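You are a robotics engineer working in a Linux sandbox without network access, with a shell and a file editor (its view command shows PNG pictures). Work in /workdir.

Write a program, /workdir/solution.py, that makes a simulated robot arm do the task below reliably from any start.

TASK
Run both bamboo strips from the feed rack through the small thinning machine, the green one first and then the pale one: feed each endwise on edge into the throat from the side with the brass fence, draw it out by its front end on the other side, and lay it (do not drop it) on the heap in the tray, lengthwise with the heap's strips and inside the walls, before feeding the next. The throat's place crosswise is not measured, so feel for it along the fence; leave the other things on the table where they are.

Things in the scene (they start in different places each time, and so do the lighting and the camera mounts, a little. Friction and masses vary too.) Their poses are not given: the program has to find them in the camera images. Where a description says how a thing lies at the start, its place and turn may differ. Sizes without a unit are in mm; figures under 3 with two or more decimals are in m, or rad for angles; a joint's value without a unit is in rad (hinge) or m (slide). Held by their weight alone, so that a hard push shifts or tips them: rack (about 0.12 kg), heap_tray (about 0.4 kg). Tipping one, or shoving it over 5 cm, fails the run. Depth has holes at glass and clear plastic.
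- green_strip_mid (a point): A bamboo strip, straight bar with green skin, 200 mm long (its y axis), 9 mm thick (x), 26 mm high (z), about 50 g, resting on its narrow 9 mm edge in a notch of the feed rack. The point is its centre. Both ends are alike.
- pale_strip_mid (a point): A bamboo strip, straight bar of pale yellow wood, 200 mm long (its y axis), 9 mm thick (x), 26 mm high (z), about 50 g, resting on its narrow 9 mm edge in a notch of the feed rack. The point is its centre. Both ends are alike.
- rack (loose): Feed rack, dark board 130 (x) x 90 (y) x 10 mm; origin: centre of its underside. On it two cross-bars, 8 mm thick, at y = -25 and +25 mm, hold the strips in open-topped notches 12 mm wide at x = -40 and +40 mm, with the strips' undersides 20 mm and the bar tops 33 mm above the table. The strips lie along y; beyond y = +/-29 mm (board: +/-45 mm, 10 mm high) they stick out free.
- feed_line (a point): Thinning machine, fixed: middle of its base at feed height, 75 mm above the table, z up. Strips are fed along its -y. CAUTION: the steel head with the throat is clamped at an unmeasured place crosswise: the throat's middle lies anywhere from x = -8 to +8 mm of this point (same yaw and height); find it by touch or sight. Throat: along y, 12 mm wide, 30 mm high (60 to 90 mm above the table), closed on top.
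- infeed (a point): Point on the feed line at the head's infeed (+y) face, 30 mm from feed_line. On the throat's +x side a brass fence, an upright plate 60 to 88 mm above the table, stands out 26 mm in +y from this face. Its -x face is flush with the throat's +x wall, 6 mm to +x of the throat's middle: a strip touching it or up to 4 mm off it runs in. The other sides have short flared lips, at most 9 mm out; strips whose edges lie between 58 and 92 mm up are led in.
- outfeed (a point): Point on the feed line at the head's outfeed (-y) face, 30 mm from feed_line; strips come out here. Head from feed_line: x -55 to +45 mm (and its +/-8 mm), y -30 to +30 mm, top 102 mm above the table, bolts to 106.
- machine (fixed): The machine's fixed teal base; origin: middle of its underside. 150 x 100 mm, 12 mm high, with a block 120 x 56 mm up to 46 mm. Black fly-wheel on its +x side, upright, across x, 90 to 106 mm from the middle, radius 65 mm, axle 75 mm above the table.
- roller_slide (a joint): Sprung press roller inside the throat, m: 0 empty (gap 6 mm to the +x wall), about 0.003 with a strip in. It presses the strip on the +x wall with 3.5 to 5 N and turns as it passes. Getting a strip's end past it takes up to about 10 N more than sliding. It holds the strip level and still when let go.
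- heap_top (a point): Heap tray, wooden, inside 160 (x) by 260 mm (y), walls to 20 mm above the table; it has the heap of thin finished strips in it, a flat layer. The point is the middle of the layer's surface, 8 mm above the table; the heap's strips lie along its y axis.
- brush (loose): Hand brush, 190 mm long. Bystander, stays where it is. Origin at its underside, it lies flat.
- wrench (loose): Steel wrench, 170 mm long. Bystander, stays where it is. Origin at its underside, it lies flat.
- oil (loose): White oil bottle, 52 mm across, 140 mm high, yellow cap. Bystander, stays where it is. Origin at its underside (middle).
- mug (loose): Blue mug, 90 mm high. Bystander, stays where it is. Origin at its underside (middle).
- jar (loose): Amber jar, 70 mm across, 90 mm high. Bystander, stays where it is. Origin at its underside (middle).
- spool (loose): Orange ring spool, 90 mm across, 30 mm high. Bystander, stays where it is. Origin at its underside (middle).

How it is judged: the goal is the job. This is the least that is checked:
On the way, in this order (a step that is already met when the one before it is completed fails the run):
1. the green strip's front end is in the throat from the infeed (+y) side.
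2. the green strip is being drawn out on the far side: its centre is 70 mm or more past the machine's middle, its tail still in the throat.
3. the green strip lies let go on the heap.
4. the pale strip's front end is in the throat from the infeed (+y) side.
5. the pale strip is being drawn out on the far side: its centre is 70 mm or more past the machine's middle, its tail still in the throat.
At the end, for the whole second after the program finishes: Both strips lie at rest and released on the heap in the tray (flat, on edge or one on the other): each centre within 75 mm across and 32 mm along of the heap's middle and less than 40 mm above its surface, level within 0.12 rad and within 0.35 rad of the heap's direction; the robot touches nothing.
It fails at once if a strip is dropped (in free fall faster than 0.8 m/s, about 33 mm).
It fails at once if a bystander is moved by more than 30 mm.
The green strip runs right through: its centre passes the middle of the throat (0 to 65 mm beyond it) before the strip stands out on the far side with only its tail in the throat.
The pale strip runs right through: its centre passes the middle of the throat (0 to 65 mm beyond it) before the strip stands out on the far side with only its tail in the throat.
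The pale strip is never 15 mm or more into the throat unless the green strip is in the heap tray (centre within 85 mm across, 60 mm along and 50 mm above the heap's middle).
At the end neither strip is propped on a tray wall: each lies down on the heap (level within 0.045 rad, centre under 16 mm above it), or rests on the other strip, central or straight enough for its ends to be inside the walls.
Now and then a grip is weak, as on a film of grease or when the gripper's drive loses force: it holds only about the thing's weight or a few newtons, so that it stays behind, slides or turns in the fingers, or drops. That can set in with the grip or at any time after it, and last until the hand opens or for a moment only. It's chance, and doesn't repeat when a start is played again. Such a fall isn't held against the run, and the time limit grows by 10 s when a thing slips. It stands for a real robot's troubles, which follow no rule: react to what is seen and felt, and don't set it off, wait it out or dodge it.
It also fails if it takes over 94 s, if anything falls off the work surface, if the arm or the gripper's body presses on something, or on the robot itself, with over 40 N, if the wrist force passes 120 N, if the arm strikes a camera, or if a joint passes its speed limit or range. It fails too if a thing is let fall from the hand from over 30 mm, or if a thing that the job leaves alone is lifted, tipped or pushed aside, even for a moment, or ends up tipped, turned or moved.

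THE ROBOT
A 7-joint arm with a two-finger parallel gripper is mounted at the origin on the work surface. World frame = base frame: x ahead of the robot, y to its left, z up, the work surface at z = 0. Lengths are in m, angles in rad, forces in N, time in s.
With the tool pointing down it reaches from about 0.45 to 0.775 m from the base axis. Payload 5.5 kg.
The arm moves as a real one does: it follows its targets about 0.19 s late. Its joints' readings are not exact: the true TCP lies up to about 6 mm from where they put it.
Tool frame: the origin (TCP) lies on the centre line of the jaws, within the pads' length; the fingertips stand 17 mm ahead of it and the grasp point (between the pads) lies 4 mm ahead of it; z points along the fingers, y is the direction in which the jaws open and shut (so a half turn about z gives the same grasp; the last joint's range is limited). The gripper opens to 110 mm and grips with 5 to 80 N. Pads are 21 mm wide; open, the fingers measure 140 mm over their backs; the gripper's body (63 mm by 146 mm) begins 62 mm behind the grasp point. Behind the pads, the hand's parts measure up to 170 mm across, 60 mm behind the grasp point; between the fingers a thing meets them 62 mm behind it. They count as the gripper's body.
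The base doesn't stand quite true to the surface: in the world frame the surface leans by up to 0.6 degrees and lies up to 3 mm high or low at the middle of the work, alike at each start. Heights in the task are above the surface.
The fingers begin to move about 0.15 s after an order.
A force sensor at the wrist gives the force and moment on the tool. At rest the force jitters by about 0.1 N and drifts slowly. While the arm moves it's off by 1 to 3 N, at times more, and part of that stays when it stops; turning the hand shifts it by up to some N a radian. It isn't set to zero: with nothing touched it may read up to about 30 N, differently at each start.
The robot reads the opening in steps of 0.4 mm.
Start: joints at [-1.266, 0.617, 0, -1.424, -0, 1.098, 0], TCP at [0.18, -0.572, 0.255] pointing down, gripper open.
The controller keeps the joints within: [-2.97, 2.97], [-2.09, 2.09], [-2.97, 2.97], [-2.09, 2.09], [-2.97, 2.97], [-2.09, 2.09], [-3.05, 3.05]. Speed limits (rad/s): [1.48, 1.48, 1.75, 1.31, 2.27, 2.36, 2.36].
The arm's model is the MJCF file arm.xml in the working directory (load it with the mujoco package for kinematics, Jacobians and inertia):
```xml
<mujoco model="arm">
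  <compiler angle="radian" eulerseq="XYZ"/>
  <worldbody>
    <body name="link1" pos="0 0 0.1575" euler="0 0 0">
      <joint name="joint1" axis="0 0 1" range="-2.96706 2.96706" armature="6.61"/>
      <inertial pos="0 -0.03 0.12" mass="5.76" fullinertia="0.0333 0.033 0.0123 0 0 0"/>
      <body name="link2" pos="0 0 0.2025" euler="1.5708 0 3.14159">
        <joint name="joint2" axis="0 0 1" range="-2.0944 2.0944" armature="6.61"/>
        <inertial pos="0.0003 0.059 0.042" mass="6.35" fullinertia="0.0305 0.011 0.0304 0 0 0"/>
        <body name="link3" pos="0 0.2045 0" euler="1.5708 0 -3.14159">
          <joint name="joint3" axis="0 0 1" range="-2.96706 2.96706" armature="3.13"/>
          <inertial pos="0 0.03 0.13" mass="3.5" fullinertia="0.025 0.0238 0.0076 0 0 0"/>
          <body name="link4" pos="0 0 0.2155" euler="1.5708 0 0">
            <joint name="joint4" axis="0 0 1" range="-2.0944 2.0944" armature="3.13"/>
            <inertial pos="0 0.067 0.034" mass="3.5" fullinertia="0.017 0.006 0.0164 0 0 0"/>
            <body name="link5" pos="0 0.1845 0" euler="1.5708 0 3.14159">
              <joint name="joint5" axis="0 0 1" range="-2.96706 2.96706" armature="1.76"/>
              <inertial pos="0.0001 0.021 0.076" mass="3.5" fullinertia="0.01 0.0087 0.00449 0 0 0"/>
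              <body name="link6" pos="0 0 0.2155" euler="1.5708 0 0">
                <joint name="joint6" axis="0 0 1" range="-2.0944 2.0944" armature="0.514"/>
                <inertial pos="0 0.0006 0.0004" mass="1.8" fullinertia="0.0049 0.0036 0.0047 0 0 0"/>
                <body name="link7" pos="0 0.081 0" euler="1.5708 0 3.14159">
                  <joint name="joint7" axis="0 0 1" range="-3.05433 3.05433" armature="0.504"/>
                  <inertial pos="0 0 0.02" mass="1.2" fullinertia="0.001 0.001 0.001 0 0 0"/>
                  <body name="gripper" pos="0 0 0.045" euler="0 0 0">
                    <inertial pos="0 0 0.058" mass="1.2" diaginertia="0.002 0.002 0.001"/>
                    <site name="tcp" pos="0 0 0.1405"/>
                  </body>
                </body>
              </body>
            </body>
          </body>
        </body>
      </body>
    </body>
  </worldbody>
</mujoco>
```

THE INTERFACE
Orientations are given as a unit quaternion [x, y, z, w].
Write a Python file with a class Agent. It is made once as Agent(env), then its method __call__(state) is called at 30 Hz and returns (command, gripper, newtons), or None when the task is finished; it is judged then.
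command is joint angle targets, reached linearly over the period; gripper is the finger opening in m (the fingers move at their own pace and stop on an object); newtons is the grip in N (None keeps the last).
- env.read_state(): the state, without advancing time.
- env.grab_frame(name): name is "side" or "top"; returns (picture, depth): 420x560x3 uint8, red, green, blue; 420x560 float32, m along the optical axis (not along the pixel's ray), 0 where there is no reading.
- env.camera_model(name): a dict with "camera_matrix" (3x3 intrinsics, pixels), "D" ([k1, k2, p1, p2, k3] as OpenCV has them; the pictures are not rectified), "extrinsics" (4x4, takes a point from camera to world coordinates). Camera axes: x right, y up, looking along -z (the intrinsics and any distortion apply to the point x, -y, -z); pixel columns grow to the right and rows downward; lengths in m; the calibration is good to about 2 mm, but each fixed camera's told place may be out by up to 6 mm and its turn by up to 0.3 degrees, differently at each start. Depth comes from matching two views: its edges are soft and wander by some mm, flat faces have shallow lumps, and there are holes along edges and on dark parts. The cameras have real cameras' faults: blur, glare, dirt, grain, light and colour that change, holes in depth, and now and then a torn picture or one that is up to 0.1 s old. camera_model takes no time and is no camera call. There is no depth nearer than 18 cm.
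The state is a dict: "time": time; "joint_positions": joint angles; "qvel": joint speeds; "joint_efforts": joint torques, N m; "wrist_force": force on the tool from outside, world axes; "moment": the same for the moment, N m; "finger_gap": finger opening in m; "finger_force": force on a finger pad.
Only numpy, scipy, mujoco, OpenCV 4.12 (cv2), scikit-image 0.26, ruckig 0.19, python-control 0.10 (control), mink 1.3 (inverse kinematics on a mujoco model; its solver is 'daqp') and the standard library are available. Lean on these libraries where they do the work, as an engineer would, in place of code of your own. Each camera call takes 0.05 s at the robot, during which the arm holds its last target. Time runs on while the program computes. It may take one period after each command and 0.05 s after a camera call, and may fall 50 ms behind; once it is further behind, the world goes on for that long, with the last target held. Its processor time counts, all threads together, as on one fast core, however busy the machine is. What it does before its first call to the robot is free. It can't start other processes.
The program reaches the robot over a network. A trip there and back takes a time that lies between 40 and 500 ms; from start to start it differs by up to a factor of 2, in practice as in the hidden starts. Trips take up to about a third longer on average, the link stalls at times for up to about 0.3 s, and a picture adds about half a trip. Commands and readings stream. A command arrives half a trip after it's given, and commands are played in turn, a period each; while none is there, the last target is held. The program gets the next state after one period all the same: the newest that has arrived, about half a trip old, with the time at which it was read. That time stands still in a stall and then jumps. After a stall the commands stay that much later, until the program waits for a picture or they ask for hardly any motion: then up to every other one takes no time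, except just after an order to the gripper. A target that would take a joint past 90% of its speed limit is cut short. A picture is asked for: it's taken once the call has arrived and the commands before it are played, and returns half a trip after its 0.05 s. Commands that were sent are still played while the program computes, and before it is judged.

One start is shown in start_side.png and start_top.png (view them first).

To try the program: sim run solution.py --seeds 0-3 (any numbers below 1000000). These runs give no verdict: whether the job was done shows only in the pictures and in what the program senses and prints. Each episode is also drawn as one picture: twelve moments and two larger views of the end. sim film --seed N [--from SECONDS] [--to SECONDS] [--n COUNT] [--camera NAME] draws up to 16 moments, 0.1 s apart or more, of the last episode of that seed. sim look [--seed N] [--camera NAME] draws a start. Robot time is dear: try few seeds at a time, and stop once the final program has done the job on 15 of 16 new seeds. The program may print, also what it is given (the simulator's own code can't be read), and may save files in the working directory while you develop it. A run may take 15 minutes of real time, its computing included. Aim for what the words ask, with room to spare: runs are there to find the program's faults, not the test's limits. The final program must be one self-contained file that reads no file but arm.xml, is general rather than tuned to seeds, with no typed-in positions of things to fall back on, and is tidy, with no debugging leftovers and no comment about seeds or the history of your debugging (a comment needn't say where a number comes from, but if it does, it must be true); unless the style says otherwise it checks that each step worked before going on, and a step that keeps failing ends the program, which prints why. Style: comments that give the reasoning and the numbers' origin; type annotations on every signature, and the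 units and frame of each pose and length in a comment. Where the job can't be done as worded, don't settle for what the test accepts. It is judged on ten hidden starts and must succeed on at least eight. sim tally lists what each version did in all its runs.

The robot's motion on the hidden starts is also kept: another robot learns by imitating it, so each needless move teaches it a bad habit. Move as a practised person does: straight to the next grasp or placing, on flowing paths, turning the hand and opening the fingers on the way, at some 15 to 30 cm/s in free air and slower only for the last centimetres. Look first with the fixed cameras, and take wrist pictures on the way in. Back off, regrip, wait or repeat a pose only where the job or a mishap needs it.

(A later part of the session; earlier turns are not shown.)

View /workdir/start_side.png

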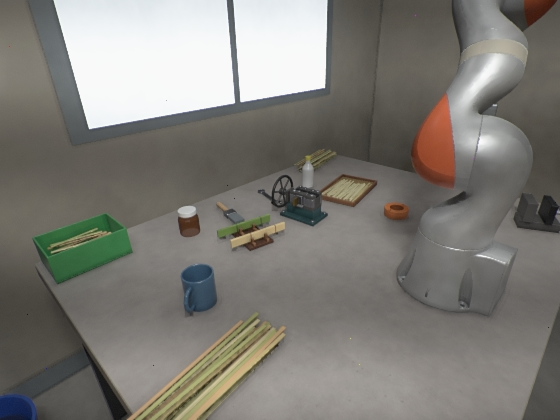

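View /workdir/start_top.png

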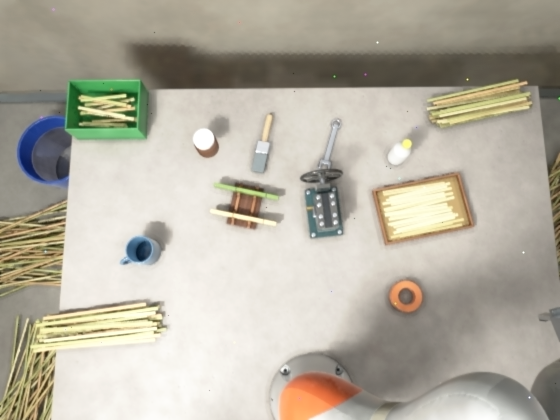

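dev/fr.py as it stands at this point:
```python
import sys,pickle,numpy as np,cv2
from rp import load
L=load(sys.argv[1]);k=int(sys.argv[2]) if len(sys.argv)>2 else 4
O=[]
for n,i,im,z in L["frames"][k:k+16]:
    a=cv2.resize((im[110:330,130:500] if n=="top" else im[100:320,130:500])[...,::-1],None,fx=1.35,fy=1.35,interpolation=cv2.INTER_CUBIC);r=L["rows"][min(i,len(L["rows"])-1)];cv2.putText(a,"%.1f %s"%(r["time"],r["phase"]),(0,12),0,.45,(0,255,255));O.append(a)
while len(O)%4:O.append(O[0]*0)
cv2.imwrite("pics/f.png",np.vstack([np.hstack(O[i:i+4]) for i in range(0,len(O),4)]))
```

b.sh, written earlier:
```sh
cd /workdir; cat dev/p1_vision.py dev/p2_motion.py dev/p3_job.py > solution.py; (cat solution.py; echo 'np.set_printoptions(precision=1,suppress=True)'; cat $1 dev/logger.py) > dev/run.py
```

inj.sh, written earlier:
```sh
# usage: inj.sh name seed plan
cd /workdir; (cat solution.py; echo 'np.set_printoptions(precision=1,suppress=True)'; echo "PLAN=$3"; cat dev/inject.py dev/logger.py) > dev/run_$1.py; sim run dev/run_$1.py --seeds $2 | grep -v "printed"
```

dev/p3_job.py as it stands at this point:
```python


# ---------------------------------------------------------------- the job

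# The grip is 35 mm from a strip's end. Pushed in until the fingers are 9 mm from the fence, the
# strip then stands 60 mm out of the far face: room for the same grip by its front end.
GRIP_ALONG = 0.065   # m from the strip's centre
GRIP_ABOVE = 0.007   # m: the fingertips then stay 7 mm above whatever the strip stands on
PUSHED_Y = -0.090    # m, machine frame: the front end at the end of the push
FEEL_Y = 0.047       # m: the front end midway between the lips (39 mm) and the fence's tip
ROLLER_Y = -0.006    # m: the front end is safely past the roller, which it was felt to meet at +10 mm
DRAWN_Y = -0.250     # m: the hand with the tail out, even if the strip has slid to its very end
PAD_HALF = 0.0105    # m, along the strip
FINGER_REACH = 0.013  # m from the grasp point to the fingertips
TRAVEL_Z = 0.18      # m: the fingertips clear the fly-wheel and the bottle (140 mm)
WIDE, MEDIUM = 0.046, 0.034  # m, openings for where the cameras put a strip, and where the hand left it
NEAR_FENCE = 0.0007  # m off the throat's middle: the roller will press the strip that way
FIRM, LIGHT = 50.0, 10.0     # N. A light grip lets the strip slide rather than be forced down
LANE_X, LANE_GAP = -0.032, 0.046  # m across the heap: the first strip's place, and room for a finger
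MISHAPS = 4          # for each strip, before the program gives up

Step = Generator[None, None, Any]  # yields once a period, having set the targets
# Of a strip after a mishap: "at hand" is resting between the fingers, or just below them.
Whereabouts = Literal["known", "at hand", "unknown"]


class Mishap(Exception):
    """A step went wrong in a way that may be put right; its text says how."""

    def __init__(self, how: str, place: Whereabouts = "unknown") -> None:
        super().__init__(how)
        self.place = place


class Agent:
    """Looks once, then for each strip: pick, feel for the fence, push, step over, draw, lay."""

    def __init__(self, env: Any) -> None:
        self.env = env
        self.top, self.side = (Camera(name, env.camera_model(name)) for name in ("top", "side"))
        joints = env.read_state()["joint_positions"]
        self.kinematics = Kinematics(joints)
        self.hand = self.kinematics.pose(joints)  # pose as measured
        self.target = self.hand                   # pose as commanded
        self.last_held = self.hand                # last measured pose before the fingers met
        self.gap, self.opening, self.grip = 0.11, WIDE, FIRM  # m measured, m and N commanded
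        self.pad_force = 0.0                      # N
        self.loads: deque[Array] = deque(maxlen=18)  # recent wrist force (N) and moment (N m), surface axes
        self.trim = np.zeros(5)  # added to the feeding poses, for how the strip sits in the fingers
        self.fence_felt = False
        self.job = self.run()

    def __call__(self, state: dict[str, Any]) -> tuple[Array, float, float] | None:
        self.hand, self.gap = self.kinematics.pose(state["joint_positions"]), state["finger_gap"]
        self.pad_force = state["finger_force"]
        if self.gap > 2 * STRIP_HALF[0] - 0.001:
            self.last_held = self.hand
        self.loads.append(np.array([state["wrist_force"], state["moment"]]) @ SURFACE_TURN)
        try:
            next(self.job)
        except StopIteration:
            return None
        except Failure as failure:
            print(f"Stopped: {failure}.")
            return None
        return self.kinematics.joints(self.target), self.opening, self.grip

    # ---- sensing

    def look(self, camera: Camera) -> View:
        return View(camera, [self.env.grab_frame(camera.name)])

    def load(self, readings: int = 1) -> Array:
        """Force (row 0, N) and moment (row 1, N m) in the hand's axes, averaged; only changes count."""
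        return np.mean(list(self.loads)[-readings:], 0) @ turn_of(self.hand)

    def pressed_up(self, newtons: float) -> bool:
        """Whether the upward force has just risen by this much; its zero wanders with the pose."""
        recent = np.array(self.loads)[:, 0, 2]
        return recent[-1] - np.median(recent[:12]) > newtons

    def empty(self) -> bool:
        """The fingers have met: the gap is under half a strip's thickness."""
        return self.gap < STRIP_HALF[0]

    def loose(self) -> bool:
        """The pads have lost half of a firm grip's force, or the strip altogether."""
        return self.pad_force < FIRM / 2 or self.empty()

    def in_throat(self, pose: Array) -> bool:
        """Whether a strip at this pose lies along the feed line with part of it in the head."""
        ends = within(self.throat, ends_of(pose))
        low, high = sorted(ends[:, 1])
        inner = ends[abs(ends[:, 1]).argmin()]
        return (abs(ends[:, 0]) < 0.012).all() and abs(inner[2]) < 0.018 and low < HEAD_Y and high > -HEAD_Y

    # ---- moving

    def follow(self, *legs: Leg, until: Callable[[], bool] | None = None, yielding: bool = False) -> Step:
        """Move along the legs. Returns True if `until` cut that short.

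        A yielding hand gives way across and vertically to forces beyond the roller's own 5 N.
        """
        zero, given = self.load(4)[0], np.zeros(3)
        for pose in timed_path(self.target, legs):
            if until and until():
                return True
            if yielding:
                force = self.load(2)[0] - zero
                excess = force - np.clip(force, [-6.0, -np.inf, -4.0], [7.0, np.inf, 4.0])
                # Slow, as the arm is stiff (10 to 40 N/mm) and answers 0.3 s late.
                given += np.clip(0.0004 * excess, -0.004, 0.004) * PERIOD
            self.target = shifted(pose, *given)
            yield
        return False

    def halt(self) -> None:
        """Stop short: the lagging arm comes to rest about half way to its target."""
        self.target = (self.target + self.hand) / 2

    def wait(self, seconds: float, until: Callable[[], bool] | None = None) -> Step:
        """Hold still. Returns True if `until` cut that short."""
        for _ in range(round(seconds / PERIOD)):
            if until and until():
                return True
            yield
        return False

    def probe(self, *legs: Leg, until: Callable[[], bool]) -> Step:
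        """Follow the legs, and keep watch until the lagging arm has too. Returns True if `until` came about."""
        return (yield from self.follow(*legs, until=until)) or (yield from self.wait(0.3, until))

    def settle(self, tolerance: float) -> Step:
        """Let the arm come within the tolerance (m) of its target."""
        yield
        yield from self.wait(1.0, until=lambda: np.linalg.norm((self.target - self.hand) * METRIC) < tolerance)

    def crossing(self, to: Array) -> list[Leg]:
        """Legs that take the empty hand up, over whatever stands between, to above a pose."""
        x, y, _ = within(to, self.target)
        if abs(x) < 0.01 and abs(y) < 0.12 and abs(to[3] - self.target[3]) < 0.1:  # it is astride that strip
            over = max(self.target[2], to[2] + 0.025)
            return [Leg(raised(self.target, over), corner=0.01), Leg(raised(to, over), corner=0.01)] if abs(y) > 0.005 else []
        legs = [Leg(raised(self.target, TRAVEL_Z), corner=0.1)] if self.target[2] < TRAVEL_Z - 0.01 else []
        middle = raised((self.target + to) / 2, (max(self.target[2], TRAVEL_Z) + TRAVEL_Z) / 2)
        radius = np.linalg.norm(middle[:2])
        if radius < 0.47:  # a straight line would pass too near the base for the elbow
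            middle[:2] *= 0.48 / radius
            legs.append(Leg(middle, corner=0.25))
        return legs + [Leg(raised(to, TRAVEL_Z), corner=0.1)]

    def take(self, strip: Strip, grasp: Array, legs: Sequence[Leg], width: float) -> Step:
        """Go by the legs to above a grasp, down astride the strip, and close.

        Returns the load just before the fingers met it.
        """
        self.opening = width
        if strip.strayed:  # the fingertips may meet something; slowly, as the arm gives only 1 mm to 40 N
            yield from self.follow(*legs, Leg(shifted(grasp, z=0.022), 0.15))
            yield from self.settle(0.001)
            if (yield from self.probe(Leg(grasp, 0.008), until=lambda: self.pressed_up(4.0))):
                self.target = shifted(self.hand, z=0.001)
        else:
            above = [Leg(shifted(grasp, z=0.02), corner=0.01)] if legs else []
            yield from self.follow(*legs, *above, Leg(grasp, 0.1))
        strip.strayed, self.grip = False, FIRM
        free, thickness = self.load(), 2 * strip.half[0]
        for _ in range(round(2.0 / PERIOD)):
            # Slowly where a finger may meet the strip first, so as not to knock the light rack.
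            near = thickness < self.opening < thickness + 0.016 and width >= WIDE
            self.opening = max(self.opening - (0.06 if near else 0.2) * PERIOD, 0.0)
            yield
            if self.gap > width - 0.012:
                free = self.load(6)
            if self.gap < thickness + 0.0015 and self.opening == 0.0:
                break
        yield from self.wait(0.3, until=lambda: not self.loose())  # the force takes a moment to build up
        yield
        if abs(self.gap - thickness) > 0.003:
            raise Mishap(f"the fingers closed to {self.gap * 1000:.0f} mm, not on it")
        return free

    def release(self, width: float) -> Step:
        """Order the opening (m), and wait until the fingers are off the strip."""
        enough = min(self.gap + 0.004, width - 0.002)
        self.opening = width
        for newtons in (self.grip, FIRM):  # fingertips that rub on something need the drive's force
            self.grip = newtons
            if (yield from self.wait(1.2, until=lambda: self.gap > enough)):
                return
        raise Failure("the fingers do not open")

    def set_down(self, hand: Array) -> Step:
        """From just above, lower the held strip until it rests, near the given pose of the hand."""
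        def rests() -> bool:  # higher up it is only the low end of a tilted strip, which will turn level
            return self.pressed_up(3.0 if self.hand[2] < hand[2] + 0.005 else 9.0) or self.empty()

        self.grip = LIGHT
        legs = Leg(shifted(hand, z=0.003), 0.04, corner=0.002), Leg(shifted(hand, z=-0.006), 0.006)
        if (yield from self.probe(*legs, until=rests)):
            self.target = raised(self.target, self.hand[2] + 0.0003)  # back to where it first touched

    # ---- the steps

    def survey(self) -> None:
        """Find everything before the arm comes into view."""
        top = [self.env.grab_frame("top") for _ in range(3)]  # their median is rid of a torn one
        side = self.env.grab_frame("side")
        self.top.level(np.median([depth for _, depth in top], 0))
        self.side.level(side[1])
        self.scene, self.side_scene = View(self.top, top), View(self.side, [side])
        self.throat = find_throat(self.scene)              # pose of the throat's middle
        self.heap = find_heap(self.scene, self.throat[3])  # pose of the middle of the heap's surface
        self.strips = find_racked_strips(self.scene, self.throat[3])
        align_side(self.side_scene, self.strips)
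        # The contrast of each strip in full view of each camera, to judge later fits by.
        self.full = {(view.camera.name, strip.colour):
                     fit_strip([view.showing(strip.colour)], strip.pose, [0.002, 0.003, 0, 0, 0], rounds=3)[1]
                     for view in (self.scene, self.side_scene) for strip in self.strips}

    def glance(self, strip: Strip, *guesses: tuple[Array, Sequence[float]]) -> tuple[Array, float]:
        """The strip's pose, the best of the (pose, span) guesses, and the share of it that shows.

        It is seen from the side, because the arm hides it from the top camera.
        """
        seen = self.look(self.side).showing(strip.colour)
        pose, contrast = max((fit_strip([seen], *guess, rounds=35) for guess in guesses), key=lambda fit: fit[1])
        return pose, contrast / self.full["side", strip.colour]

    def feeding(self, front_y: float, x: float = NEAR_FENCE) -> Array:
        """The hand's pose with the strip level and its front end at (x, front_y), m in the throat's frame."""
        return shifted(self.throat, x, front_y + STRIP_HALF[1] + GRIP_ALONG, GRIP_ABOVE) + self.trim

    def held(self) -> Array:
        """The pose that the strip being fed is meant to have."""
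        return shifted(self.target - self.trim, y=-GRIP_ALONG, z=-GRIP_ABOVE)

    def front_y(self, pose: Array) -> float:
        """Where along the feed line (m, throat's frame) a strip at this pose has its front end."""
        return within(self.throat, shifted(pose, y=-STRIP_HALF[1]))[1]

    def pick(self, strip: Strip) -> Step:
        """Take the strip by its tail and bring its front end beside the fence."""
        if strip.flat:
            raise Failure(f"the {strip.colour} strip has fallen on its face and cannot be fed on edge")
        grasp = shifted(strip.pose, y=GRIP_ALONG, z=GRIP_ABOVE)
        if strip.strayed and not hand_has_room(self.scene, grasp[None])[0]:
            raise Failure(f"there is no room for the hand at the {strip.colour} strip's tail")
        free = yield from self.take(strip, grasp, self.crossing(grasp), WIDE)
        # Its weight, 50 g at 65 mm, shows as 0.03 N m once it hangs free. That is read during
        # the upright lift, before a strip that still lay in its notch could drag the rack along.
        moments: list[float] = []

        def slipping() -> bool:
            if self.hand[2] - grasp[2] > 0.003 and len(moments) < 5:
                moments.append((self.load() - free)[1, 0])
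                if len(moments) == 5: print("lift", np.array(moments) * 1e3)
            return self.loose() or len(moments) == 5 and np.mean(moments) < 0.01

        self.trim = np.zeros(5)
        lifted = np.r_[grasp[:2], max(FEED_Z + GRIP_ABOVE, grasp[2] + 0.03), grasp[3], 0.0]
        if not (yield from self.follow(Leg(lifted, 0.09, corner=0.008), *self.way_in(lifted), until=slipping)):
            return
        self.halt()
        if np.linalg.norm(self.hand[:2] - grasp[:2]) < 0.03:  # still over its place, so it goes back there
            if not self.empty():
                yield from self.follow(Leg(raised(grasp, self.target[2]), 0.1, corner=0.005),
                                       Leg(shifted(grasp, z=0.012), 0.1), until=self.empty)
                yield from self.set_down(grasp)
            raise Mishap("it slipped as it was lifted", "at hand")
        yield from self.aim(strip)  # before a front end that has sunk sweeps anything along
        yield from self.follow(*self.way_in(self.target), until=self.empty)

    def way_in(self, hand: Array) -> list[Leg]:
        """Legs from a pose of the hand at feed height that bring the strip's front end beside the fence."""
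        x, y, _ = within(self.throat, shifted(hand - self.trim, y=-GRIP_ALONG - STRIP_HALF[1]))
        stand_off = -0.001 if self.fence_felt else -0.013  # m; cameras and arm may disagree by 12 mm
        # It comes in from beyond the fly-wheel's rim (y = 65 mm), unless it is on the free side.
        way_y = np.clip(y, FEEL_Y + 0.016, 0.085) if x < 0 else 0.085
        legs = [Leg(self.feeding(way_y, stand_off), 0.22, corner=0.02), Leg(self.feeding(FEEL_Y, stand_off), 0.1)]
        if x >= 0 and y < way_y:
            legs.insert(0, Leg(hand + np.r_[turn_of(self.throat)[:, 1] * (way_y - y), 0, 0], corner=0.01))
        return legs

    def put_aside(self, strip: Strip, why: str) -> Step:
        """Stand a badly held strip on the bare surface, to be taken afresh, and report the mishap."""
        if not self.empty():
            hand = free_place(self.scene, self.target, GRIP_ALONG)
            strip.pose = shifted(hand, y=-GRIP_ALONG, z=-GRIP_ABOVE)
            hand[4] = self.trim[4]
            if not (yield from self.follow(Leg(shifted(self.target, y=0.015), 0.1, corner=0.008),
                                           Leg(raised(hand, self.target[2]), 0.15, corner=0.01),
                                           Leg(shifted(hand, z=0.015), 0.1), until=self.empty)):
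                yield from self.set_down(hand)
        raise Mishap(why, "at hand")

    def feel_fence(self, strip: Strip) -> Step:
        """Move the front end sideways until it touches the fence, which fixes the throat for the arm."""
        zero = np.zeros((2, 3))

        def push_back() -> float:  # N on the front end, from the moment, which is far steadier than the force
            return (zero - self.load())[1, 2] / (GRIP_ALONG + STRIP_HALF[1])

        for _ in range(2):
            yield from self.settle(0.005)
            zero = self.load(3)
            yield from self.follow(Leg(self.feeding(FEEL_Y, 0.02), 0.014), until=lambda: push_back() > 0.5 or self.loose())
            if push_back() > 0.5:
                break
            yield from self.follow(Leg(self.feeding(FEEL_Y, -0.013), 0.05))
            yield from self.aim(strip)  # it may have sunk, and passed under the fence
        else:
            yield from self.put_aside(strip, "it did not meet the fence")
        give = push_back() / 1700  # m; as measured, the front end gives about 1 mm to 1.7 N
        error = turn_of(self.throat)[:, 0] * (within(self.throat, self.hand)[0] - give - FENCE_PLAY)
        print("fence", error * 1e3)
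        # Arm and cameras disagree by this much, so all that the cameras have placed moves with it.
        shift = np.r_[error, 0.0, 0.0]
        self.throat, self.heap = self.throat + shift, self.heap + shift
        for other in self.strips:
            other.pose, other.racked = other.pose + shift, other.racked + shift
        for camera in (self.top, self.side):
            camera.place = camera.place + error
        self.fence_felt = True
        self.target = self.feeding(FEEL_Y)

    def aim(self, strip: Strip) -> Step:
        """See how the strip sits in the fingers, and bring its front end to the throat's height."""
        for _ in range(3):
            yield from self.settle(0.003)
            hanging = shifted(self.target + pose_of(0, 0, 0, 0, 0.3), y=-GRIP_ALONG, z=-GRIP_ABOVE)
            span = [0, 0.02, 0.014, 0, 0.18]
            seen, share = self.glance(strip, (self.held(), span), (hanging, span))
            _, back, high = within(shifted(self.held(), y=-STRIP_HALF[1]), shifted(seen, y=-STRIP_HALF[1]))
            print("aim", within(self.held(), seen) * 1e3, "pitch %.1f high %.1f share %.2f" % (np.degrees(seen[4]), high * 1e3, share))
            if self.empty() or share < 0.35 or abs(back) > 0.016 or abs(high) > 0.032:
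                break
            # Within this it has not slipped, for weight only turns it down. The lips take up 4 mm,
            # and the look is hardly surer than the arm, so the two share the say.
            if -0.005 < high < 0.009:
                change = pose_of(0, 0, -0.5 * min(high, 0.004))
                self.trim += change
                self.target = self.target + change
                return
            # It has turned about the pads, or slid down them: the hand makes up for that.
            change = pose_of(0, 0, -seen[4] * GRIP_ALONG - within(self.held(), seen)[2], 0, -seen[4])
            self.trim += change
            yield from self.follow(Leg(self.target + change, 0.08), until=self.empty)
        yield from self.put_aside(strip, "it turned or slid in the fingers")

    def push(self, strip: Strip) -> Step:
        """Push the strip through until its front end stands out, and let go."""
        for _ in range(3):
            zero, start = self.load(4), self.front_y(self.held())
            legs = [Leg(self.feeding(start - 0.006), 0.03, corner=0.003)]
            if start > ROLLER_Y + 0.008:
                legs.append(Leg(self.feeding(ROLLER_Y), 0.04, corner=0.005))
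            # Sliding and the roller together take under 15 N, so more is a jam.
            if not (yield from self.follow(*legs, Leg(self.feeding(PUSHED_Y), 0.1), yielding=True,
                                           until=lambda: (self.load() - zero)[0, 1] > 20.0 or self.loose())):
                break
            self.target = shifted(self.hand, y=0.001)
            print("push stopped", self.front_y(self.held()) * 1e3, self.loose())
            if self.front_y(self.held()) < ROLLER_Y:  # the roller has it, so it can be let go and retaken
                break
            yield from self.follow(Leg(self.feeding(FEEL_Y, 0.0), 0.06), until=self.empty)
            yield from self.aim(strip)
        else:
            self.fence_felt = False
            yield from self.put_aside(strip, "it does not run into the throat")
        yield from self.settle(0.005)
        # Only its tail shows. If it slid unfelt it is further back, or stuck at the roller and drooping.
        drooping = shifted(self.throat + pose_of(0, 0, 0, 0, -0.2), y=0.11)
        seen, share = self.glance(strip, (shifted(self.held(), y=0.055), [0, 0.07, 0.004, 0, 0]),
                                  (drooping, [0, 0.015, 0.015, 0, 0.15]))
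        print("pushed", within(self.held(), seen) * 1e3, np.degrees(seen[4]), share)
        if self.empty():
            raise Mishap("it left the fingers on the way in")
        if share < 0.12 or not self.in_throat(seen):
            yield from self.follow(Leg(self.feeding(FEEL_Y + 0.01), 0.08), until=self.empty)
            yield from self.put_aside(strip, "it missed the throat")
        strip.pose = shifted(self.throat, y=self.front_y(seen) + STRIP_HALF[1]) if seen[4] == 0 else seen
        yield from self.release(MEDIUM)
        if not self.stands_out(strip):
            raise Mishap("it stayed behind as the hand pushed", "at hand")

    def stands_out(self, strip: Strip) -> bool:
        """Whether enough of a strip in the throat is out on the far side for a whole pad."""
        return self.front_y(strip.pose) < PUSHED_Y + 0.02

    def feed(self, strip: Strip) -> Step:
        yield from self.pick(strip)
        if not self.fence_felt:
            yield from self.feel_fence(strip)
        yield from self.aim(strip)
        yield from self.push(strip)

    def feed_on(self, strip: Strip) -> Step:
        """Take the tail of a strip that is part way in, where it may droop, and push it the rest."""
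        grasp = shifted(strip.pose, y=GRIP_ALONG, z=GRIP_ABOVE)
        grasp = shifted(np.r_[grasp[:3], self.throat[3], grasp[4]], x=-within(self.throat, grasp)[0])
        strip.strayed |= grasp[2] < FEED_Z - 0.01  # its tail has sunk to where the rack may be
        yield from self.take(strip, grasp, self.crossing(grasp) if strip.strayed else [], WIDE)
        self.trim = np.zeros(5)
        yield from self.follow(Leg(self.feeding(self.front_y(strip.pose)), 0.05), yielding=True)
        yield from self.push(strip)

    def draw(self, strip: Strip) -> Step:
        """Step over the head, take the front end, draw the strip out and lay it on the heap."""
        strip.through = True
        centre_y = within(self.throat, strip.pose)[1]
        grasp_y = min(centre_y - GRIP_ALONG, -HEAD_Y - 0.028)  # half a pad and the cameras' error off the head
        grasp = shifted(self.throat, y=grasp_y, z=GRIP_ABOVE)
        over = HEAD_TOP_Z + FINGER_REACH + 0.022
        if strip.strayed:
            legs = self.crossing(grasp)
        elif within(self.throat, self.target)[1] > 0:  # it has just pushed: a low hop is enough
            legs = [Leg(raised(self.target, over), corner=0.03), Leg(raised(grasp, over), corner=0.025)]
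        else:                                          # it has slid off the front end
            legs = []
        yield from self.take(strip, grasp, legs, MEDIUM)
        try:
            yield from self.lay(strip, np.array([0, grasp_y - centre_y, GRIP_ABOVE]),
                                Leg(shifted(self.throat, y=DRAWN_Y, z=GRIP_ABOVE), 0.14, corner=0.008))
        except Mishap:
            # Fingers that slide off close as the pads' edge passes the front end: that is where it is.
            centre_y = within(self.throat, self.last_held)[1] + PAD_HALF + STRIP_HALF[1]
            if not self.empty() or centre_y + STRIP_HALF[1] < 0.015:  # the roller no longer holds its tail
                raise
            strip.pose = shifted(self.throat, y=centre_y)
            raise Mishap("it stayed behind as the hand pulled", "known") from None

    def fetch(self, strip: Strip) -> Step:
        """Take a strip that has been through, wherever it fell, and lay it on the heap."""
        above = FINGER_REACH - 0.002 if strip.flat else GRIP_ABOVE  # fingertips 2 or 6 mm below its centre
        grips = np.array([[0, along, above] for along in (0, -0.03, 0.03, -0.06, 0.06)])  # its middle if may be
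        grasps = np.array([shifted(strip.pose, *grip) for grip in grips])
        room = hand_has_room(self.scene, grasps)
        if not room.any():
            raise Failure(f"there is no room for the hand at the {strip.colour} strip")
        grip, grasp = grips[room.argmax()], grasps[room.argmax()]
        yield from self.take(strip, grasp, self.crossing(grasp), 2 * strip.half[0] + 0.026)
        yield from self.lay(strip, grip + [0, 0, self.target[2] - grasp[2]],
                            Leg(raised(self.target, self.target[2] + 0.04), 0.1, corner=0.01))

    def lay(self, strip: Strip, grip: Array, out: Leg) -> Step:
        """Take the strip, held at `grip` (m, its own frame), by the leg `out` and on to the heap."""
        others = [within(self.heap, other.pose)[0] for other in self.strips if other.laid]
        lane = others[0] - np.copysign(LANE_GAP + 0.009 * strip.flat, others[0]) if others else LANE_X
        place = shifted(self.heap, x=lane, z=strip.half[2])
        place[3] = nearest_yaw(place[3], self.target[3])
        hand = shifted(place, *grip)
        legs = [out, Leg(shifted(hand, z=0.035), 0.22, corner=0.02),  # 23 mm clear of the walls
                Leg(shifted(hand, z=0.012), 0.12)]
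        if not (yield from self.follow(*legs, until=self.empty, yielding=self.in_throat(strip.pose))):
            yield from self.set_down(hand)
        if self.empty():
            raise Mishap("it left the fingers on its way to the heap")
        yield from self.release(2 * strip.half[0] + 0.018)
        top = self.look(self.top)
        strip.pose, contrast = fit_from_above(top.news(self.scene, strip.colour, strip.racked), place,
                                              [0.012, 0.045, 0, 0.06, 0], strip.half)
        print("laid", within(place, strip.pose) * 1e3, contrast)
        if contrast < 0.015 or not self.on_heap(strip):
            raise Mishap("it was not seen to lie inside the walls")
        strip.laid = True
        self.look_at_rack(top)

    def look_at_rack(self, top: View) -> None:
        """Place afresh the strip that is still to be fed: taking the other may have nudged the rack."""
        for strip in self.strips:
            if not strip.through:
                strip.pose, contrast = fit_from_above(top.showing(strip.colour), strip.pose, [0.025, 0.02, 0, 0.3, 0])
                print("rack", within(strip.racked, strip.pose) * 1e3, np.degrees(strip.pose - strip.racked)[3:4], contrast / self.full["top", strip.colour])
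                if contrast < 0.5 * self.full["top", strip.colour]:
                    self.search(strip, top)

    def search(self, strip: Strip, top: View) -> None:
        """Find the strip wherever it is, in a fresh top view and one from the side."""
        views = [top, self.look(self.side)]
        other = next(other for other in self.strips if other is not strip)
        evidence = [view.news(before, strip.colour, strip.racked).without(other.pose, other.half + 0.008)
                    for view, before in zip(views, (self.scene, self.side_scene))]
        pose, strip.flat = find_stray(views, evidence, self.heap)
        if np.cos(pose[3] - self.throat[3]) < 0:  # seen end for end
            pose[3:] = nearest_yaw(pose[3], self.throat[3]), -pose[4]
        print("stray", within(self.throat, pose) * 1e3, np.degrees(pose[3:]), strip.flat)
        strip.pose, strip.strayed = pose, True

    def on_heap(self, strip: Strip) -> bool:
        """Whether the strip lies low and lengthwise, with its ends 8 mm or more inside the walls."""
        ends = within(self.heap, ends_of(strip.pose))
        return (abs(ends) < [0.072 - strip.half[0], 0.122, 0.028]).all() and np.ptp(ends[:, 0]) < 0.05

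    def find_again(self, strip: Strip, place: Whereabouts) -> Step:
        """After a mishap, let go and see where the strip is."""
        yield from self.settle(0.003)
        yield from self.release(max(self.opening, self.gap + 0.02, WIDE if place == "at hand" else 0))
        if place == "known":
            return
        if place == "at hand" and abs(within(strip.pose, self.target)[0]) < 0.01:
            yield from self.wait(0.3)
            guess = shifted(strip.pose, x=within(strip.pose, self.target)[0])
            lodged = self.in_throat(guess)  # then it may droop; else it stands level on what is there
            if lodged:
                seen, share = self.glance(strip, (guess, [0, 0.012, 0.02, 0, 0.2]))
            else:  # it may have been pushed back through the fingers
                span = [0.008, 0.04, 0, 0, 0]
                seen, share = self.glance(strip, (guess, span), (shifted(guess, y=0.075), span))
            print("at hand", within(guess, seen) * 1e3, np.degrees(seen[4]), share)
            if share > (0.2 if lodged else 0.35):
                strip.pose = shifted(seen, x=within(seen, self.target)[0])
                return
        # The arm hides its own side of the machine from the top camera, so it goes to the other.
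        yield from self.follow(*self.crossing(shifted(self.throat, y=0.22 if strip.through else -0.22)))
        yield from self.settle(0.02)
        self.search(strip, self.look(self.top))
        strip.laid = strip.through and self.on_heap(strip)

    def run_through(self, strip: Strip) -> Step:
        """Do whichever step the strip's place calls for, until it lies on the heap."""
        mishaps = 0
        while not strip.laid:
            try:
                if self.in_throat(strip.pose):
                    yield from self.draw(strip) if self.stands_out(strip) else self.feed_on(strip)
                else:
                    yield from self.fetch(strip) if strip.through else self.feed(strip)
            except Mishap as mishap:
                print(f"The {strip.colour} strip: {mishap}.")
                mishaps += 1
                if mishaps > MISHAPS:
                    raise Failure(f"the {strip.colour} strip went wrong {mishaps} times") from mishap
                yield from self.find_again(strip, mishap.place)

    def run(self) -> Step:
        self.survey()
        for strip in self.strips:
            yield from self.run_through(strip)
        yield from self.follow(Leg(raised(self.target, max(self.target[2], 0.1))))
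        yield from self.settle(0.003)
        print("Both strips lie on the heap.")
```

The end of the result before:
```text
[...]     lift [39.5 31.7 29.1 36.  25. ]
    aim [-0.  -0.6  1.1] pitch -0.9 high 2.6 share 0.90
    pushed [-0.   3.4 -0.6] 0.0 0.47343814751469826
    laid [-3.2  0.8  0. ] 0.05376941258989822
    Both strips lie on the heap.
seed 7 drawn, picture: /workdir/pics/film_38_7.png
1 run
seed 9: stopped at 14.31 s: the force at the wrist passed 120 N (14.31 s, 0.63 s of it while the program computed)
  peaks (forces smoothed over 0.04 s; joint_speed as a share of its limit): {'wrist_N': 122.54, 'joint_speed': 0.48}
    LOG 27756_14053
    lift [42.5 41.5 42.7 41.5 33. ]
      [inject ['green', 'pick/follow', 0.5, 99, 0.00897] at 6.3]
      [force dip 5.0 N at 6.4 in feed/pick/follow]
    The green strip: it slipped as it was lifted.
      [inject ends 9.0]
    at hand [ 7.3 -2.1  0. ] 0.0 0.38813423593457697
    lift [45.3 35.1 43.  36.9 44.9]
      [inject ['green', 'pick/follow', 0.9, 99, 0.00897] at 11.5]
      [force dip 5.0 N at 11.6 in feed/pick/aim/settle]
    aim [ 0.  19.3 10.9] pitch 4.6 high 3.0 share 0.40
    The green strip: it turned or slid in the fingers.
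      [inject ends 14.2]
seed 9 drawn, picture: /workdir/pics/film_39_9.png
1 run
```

```bash
cd /workdir; python dev/plot.py 27756_14053 5 15; python dev/fr.py 27756_14053 3; sim film --seed 9 --from 6 --to 14.3 --n 16 --camera side; python -c "
import cv2,glob,os,numpy as np
f=max(glob.glob('pics/part*'),key=os.path.getmtime);a=cv2.imread(f)
O=[cv2.resize(a[r*225+100:r*225+165,c*300+85:c*300+170],None,fx=5,fy=5,interpolation=cv2.INTER_CUBIC) for r in range(a.shape[0]//225) for c in range(4)]
cv2.imwrite('pics/b.png',np.vstack([np.hstack(O[i:i+4]) for i in range(0,len(O),4)]))"
```

View /workdir/pics/a.png

View /workdir/pics/b.png

View /workdir/pics/f.png

```text
picture: /workdir/pics/part_2_9.png
```

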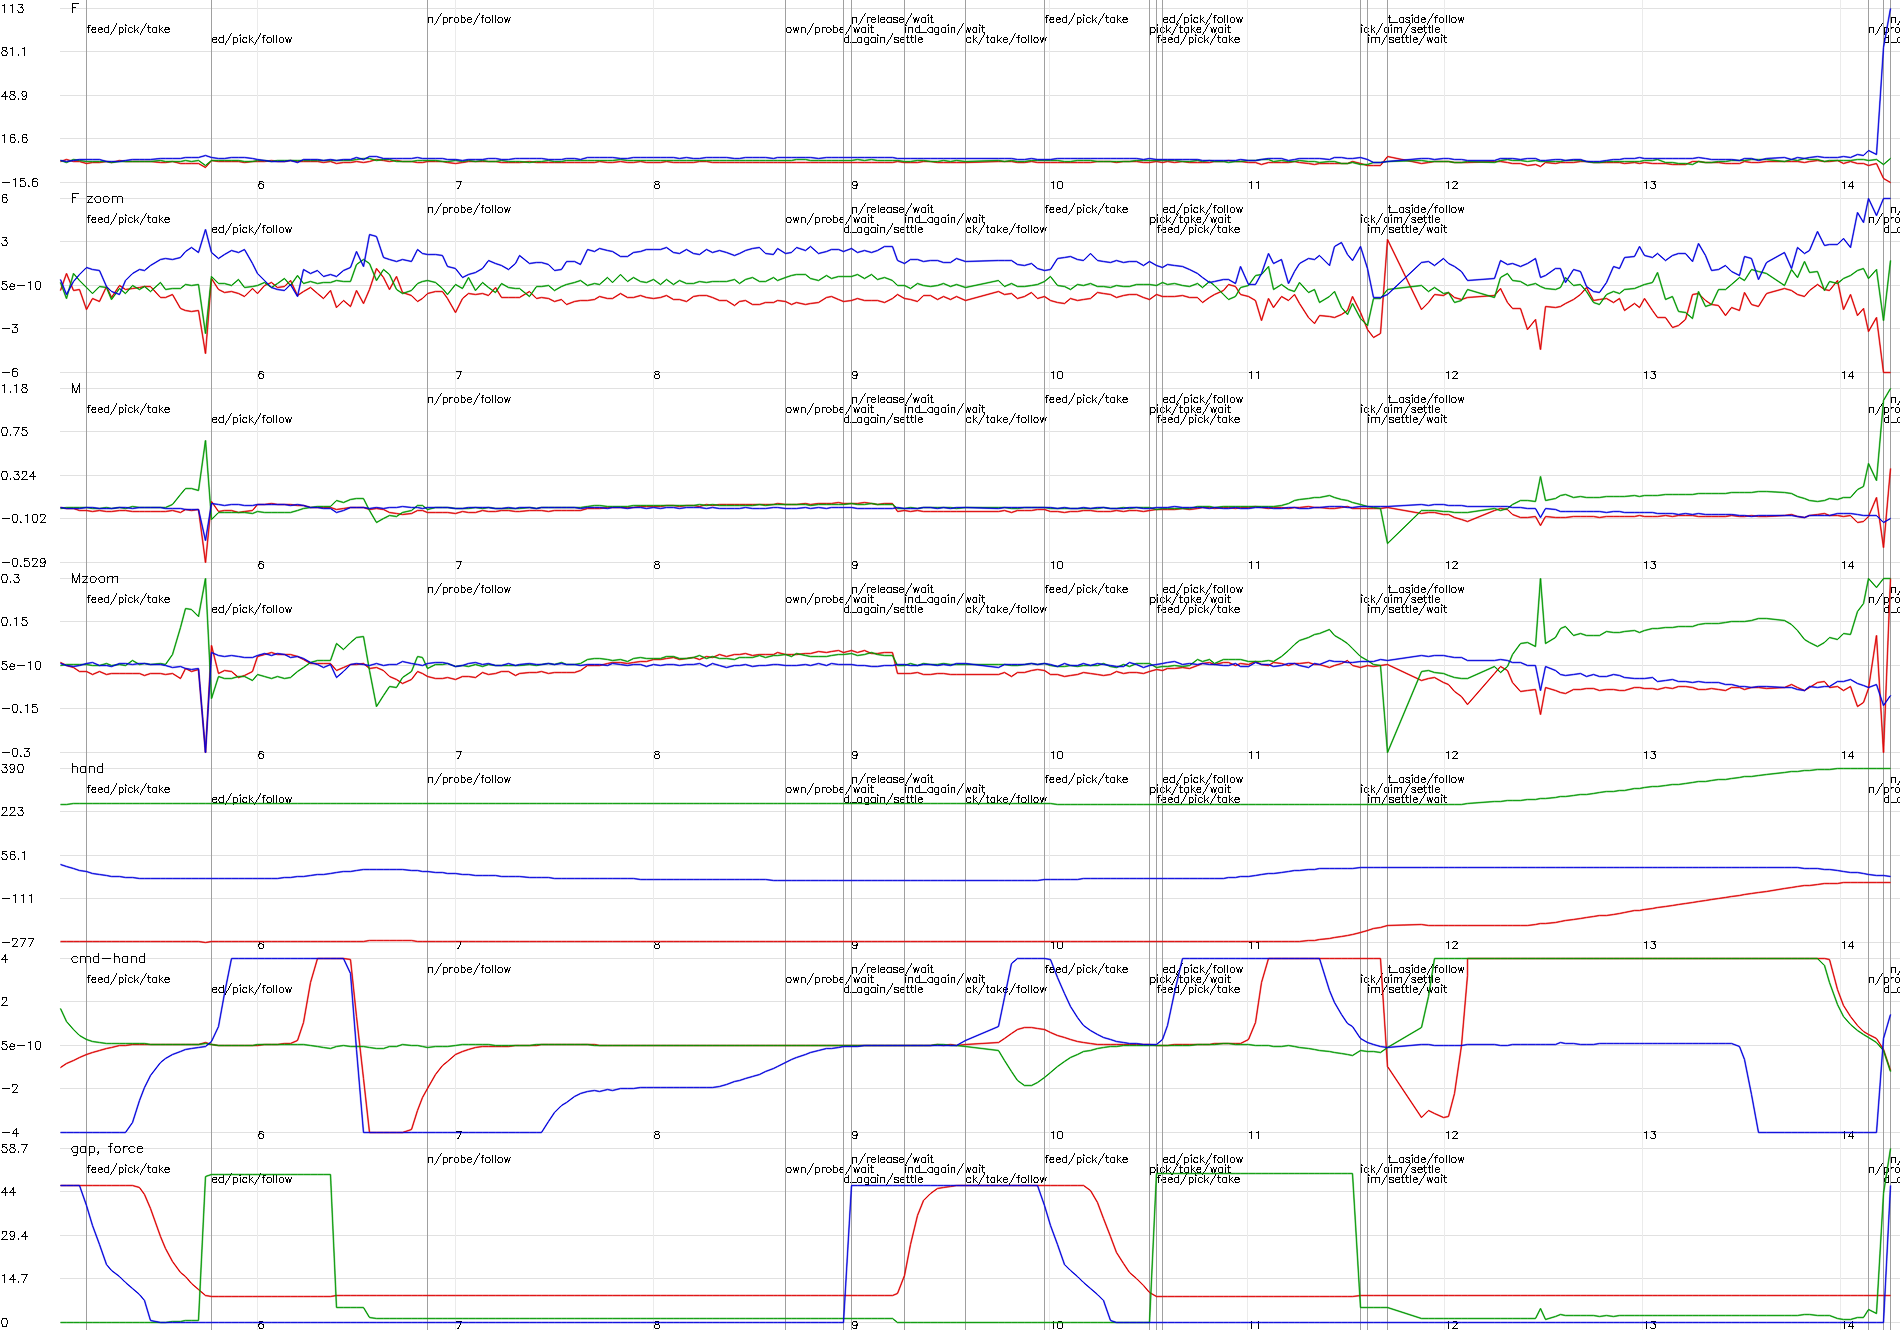

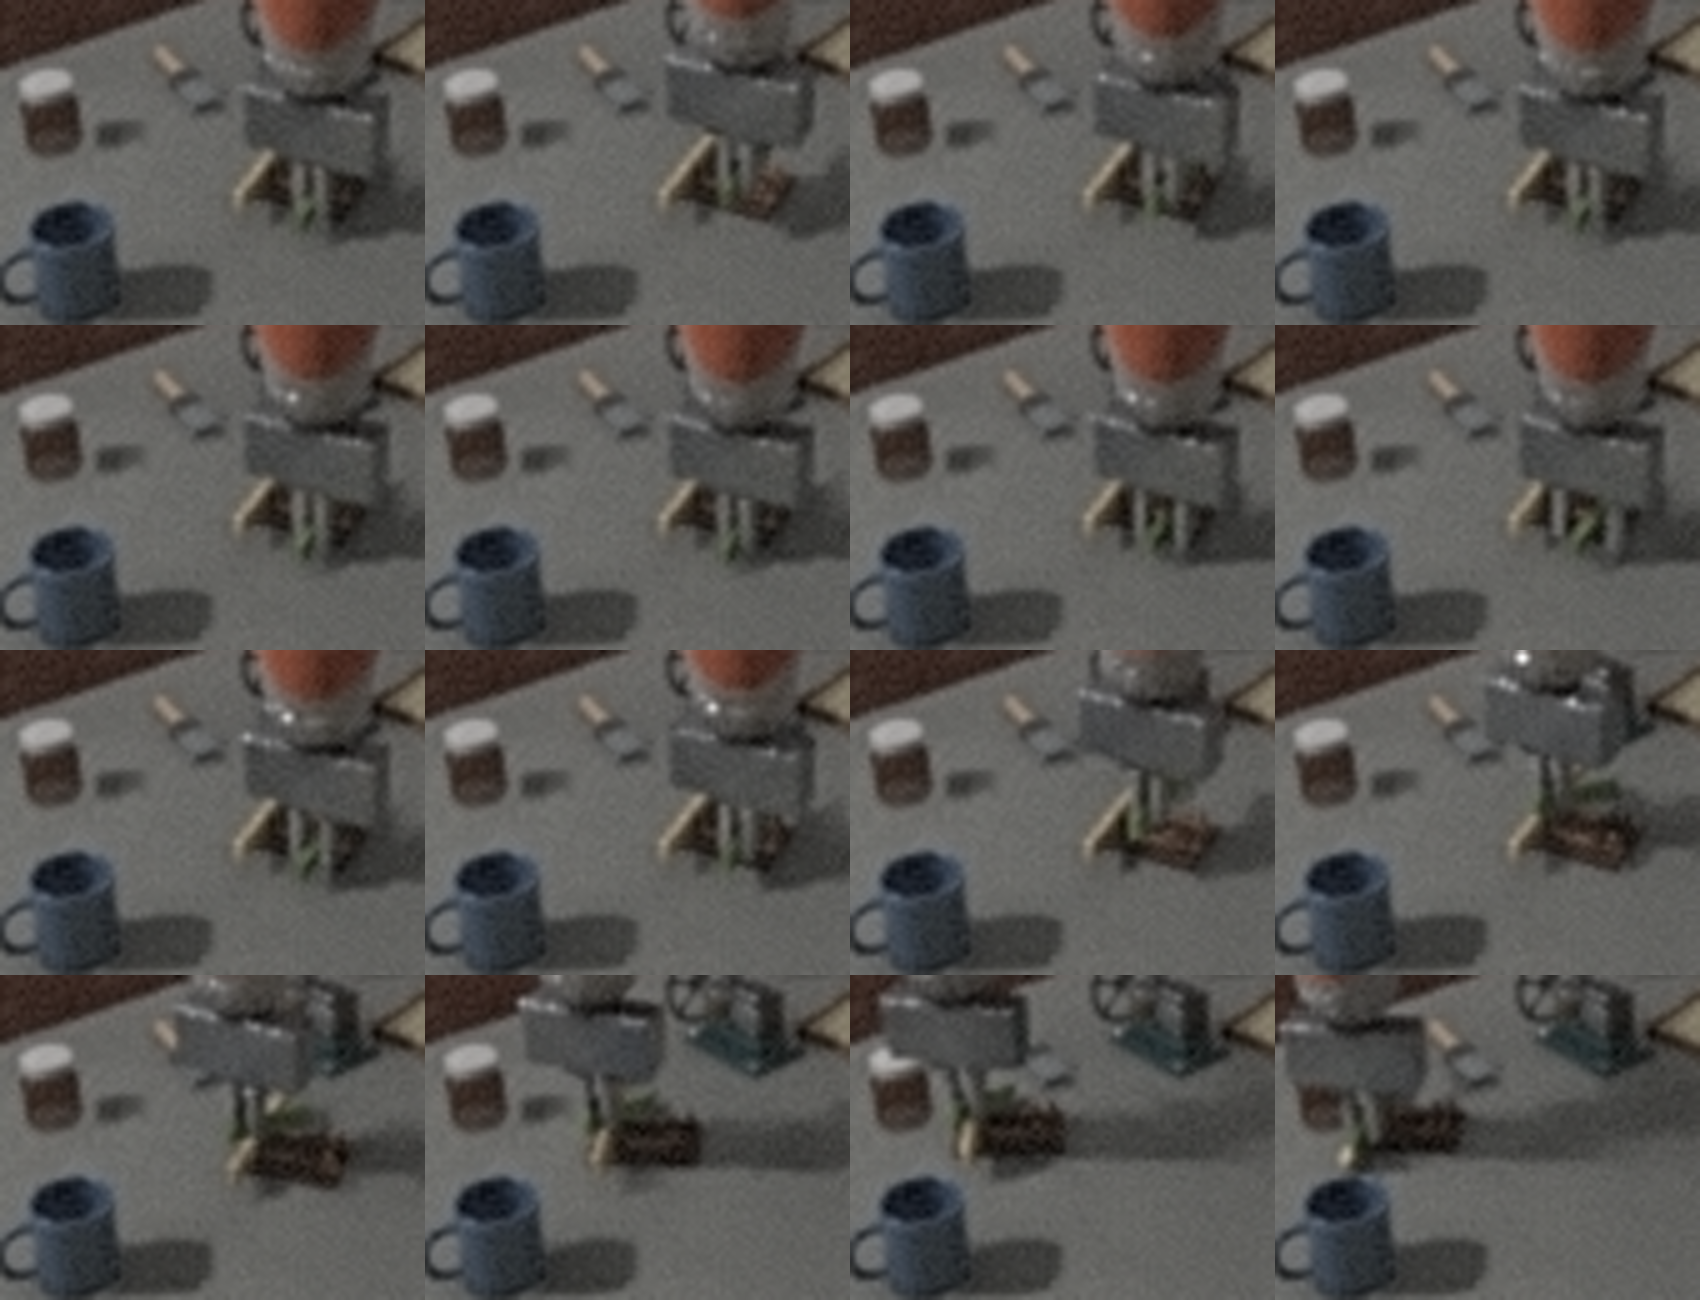

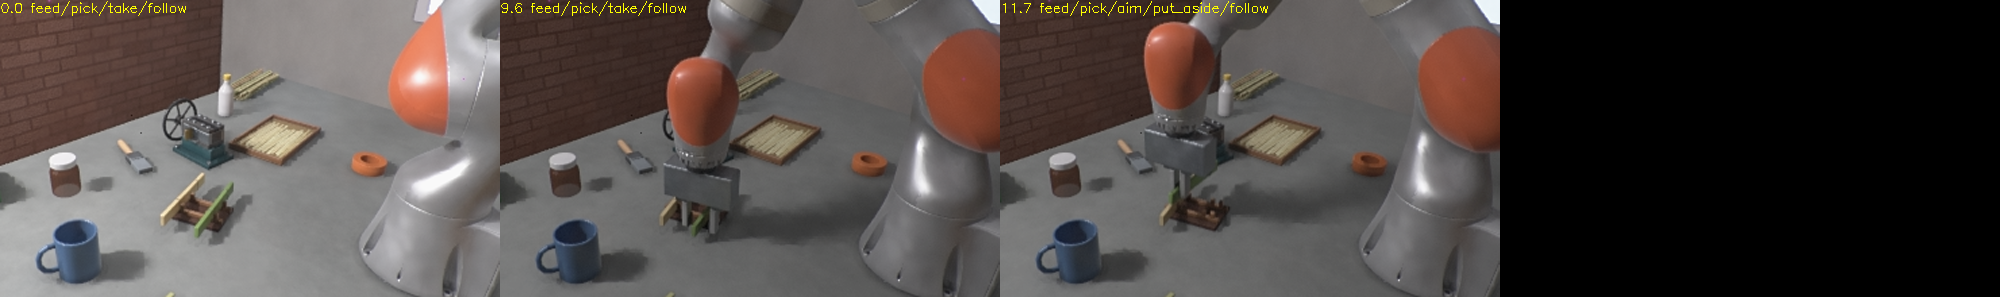

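```bash
cd /workdir; python - <<'E'
s=open("dev/p3_job.py").read()
a=s.index("        if np.linalg.norm(self.hand[:2] - grasp[:2]) < 0.03:");b=s.index("        yield from self.aim(strip)  # before")
s=s[:a]+'''        if np.linalg.norm(self.hand[:2] - grasp[:2]) < 0.02:
            yield from self.put_down(strip, "it slipped as it was lifted")
'''+s[b:]
a=s.index("    def put_aside");b=s.index("    def feel_fence")
s=s[:a]+'''    def way_back_is_clear(self, strip: Strip) -> bool:
        """Whether the held strip, even with its front end trailing, can go back to where it was picked."""
        x, y, _ = within(strip.pose, ends_of(self.held())).T
        low, high = -0.03, 0.03  # m across; further out it drops off the rack's bars and would push them
        if strip.pose[2] > RACK_Z - 0.005:  # inwards the bars carry it as far as the other notch
            other = next(other for other in self.strips if other is not strip)
            low, high = (low, 0.075) if within(strip.racked, other.racked)[0] > 0 else (-0.075, high)
        return low < x.min() and x.max() < high and abs(y.mean()) < 0.1

    def put_down(self, strip: Strip, why: str) -> Step:
        """Stand a badly held strip back in its place or on the bare surface, and report the mishap."""
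        if not self.empty():
            if self.way_back_is_clear(strip):
                legs, hand = [], shifted(strip.pose, y=GRIP_ALONG, z=GRIP_ABOVE)
            else:
                legs = [Leg(shifted(self.target, y=0.015), 0.1, corner=0.008)]  # first off the fence
                hand = free_place(self.scene, self.target, GRIP_ALONG)
                strip.pose = shifted(hand, y=-GRIP_ALONG, z=-GRIP_ABOVE)
            legs += [Leg(raised(hand, self.target[2]), 0.15, corner=0.005), Leg(shifted(hand, z=0.015), 0.08)]
            if not (yield from self.follow(*legs, until=self.empty)):
                yield from self.set_down(hand)
        raise Mishap(why, "at hand")

'''+s[b:]
s=s.replace("put_aside","put_down")
s=s.replace("if self.empty() or share < 0.35 or","if self.loose() or share < 0.35 or")
open("dev/p3_job.py","w").write(s)
E
sh dev/b.sh; sh dev/inj.sh b 9 '[("green","pick/follow",0.9,99,.00897),("pale","lay/follow",1.6,0.3,.0098)]' > b.txt & sh dev/inj.sh a 1 '[("green","pick/follow",0.8,99,.00897),("green","lay/follow",1.9,0.3,.0098),("pale","pick/follow",1.0,99,.00897)]' > a.txt ; wait; cat a.txt b.txt; rm a.txt b.txt
```

```text
seed 1: ran (49.43 s, 1.51 s of it while the program computed)
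  peaks (forces smoothed over 0.04 s; joint_speed as a share of its limit): {'wrist_N': 59.7, 'joint_speed': 0.74}
    LOG 27873_16741
    lift [40.7 38.  36.3 35.5 37.6]
      [inject ['green', 'pick/follow', 0.8, 99, 0.00897] at 6.7]
      [force dip 5.0 N at 6.8 in feed/pick/put_down/follow]
    The green strip: it slipped as it was lifted.
      [inject ends 10.9]
    at hand [-2.7 -0.   0. ] 0.0 0.2866461975356111
    margin 0.30713918805122375
    stray [122.3 193.9 -62. ] [24.3  0. ] False
    lift [46.5 47.4 42.3 41.8 39.7]
    fence [ 0.9 -0.1  0. ]
    aim [-0.   2.7  0.2] pitch 0.8 high -1.2 share 0.70
    pushed [ 0.   3.2 -0.2] 0.0 0.36531872294320367
      [inject ['green', 'lay/follow', 1.9, 0.3, 0.0098] at 32.7]
      [force dip 5.0 N at 32.9 in draw/lay/follow]
      [inject ends 33.0]
    laid [-5.  -1.6  0. ] 0.11204479987838387
    rack [-0.2  0.5  0. ] [0.2] 1.0484472082286598
    lift [40.7 38.5 35.5 42.4 33.1]
      [inject ['pale', 'pick/follow', 1.0, 99, 0.00897] at 38.3]
      [force dip 5.0 N at 38.4 in feed/pick/aim/settle]
    aim [0.  7.1 0.9] pitch 4.8 high -7.5 share 0.81
    The pale strip: it turned or slid in the fingers.
      [inject ends 43.5]
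    at hand [  8.  111.2   0. ] 0.0 0.17921014767624893
    margin 0.29300421476364136
    stray [147.2 362.1 -45. ] [ 27.2 -12.3] True
    Stopped: the pale strip has fallen on its face and cannot be fed on edge.
seed 1 drawn, picture: /workdir/pics/film_40_1.png
1 run
seed 9: ran (15.97 s, 1.05 s of it while the program computed)
  peaks (forces smoothed over 0.04 s; joint_speed as a share of its limit): {'wrist_N': 6.31, 'joint_speed': 0.51}
    LOG 27873_16742
    lift [38.2 45.8 41.6 40.9 43.7]
      [inject ['green', 'pick/follow', 0.9, 99, 0.00897] at 6.6]
      [force dip 5.0 N at 6.8 in feed/pick/aim/settle]
    aim [ 0.  20.   6.6] pitch 9.9 high -10.6 share 0.48
    The green strip: it turned or slid in the fingers.
      [inject ends 10.3]
    at hand [-8.  27.3  0. ] 0.0 0.003436963284407677
    margin 0.3277926445007324
    stray [-215.   169.1  -49.8] [35.8 12.6] True
    Stopped: the green strip has fallen on its face and cannot be fed on edge.
seed 9 drawn, picture: /workdir/pics/film_41_9.png
1 run
```

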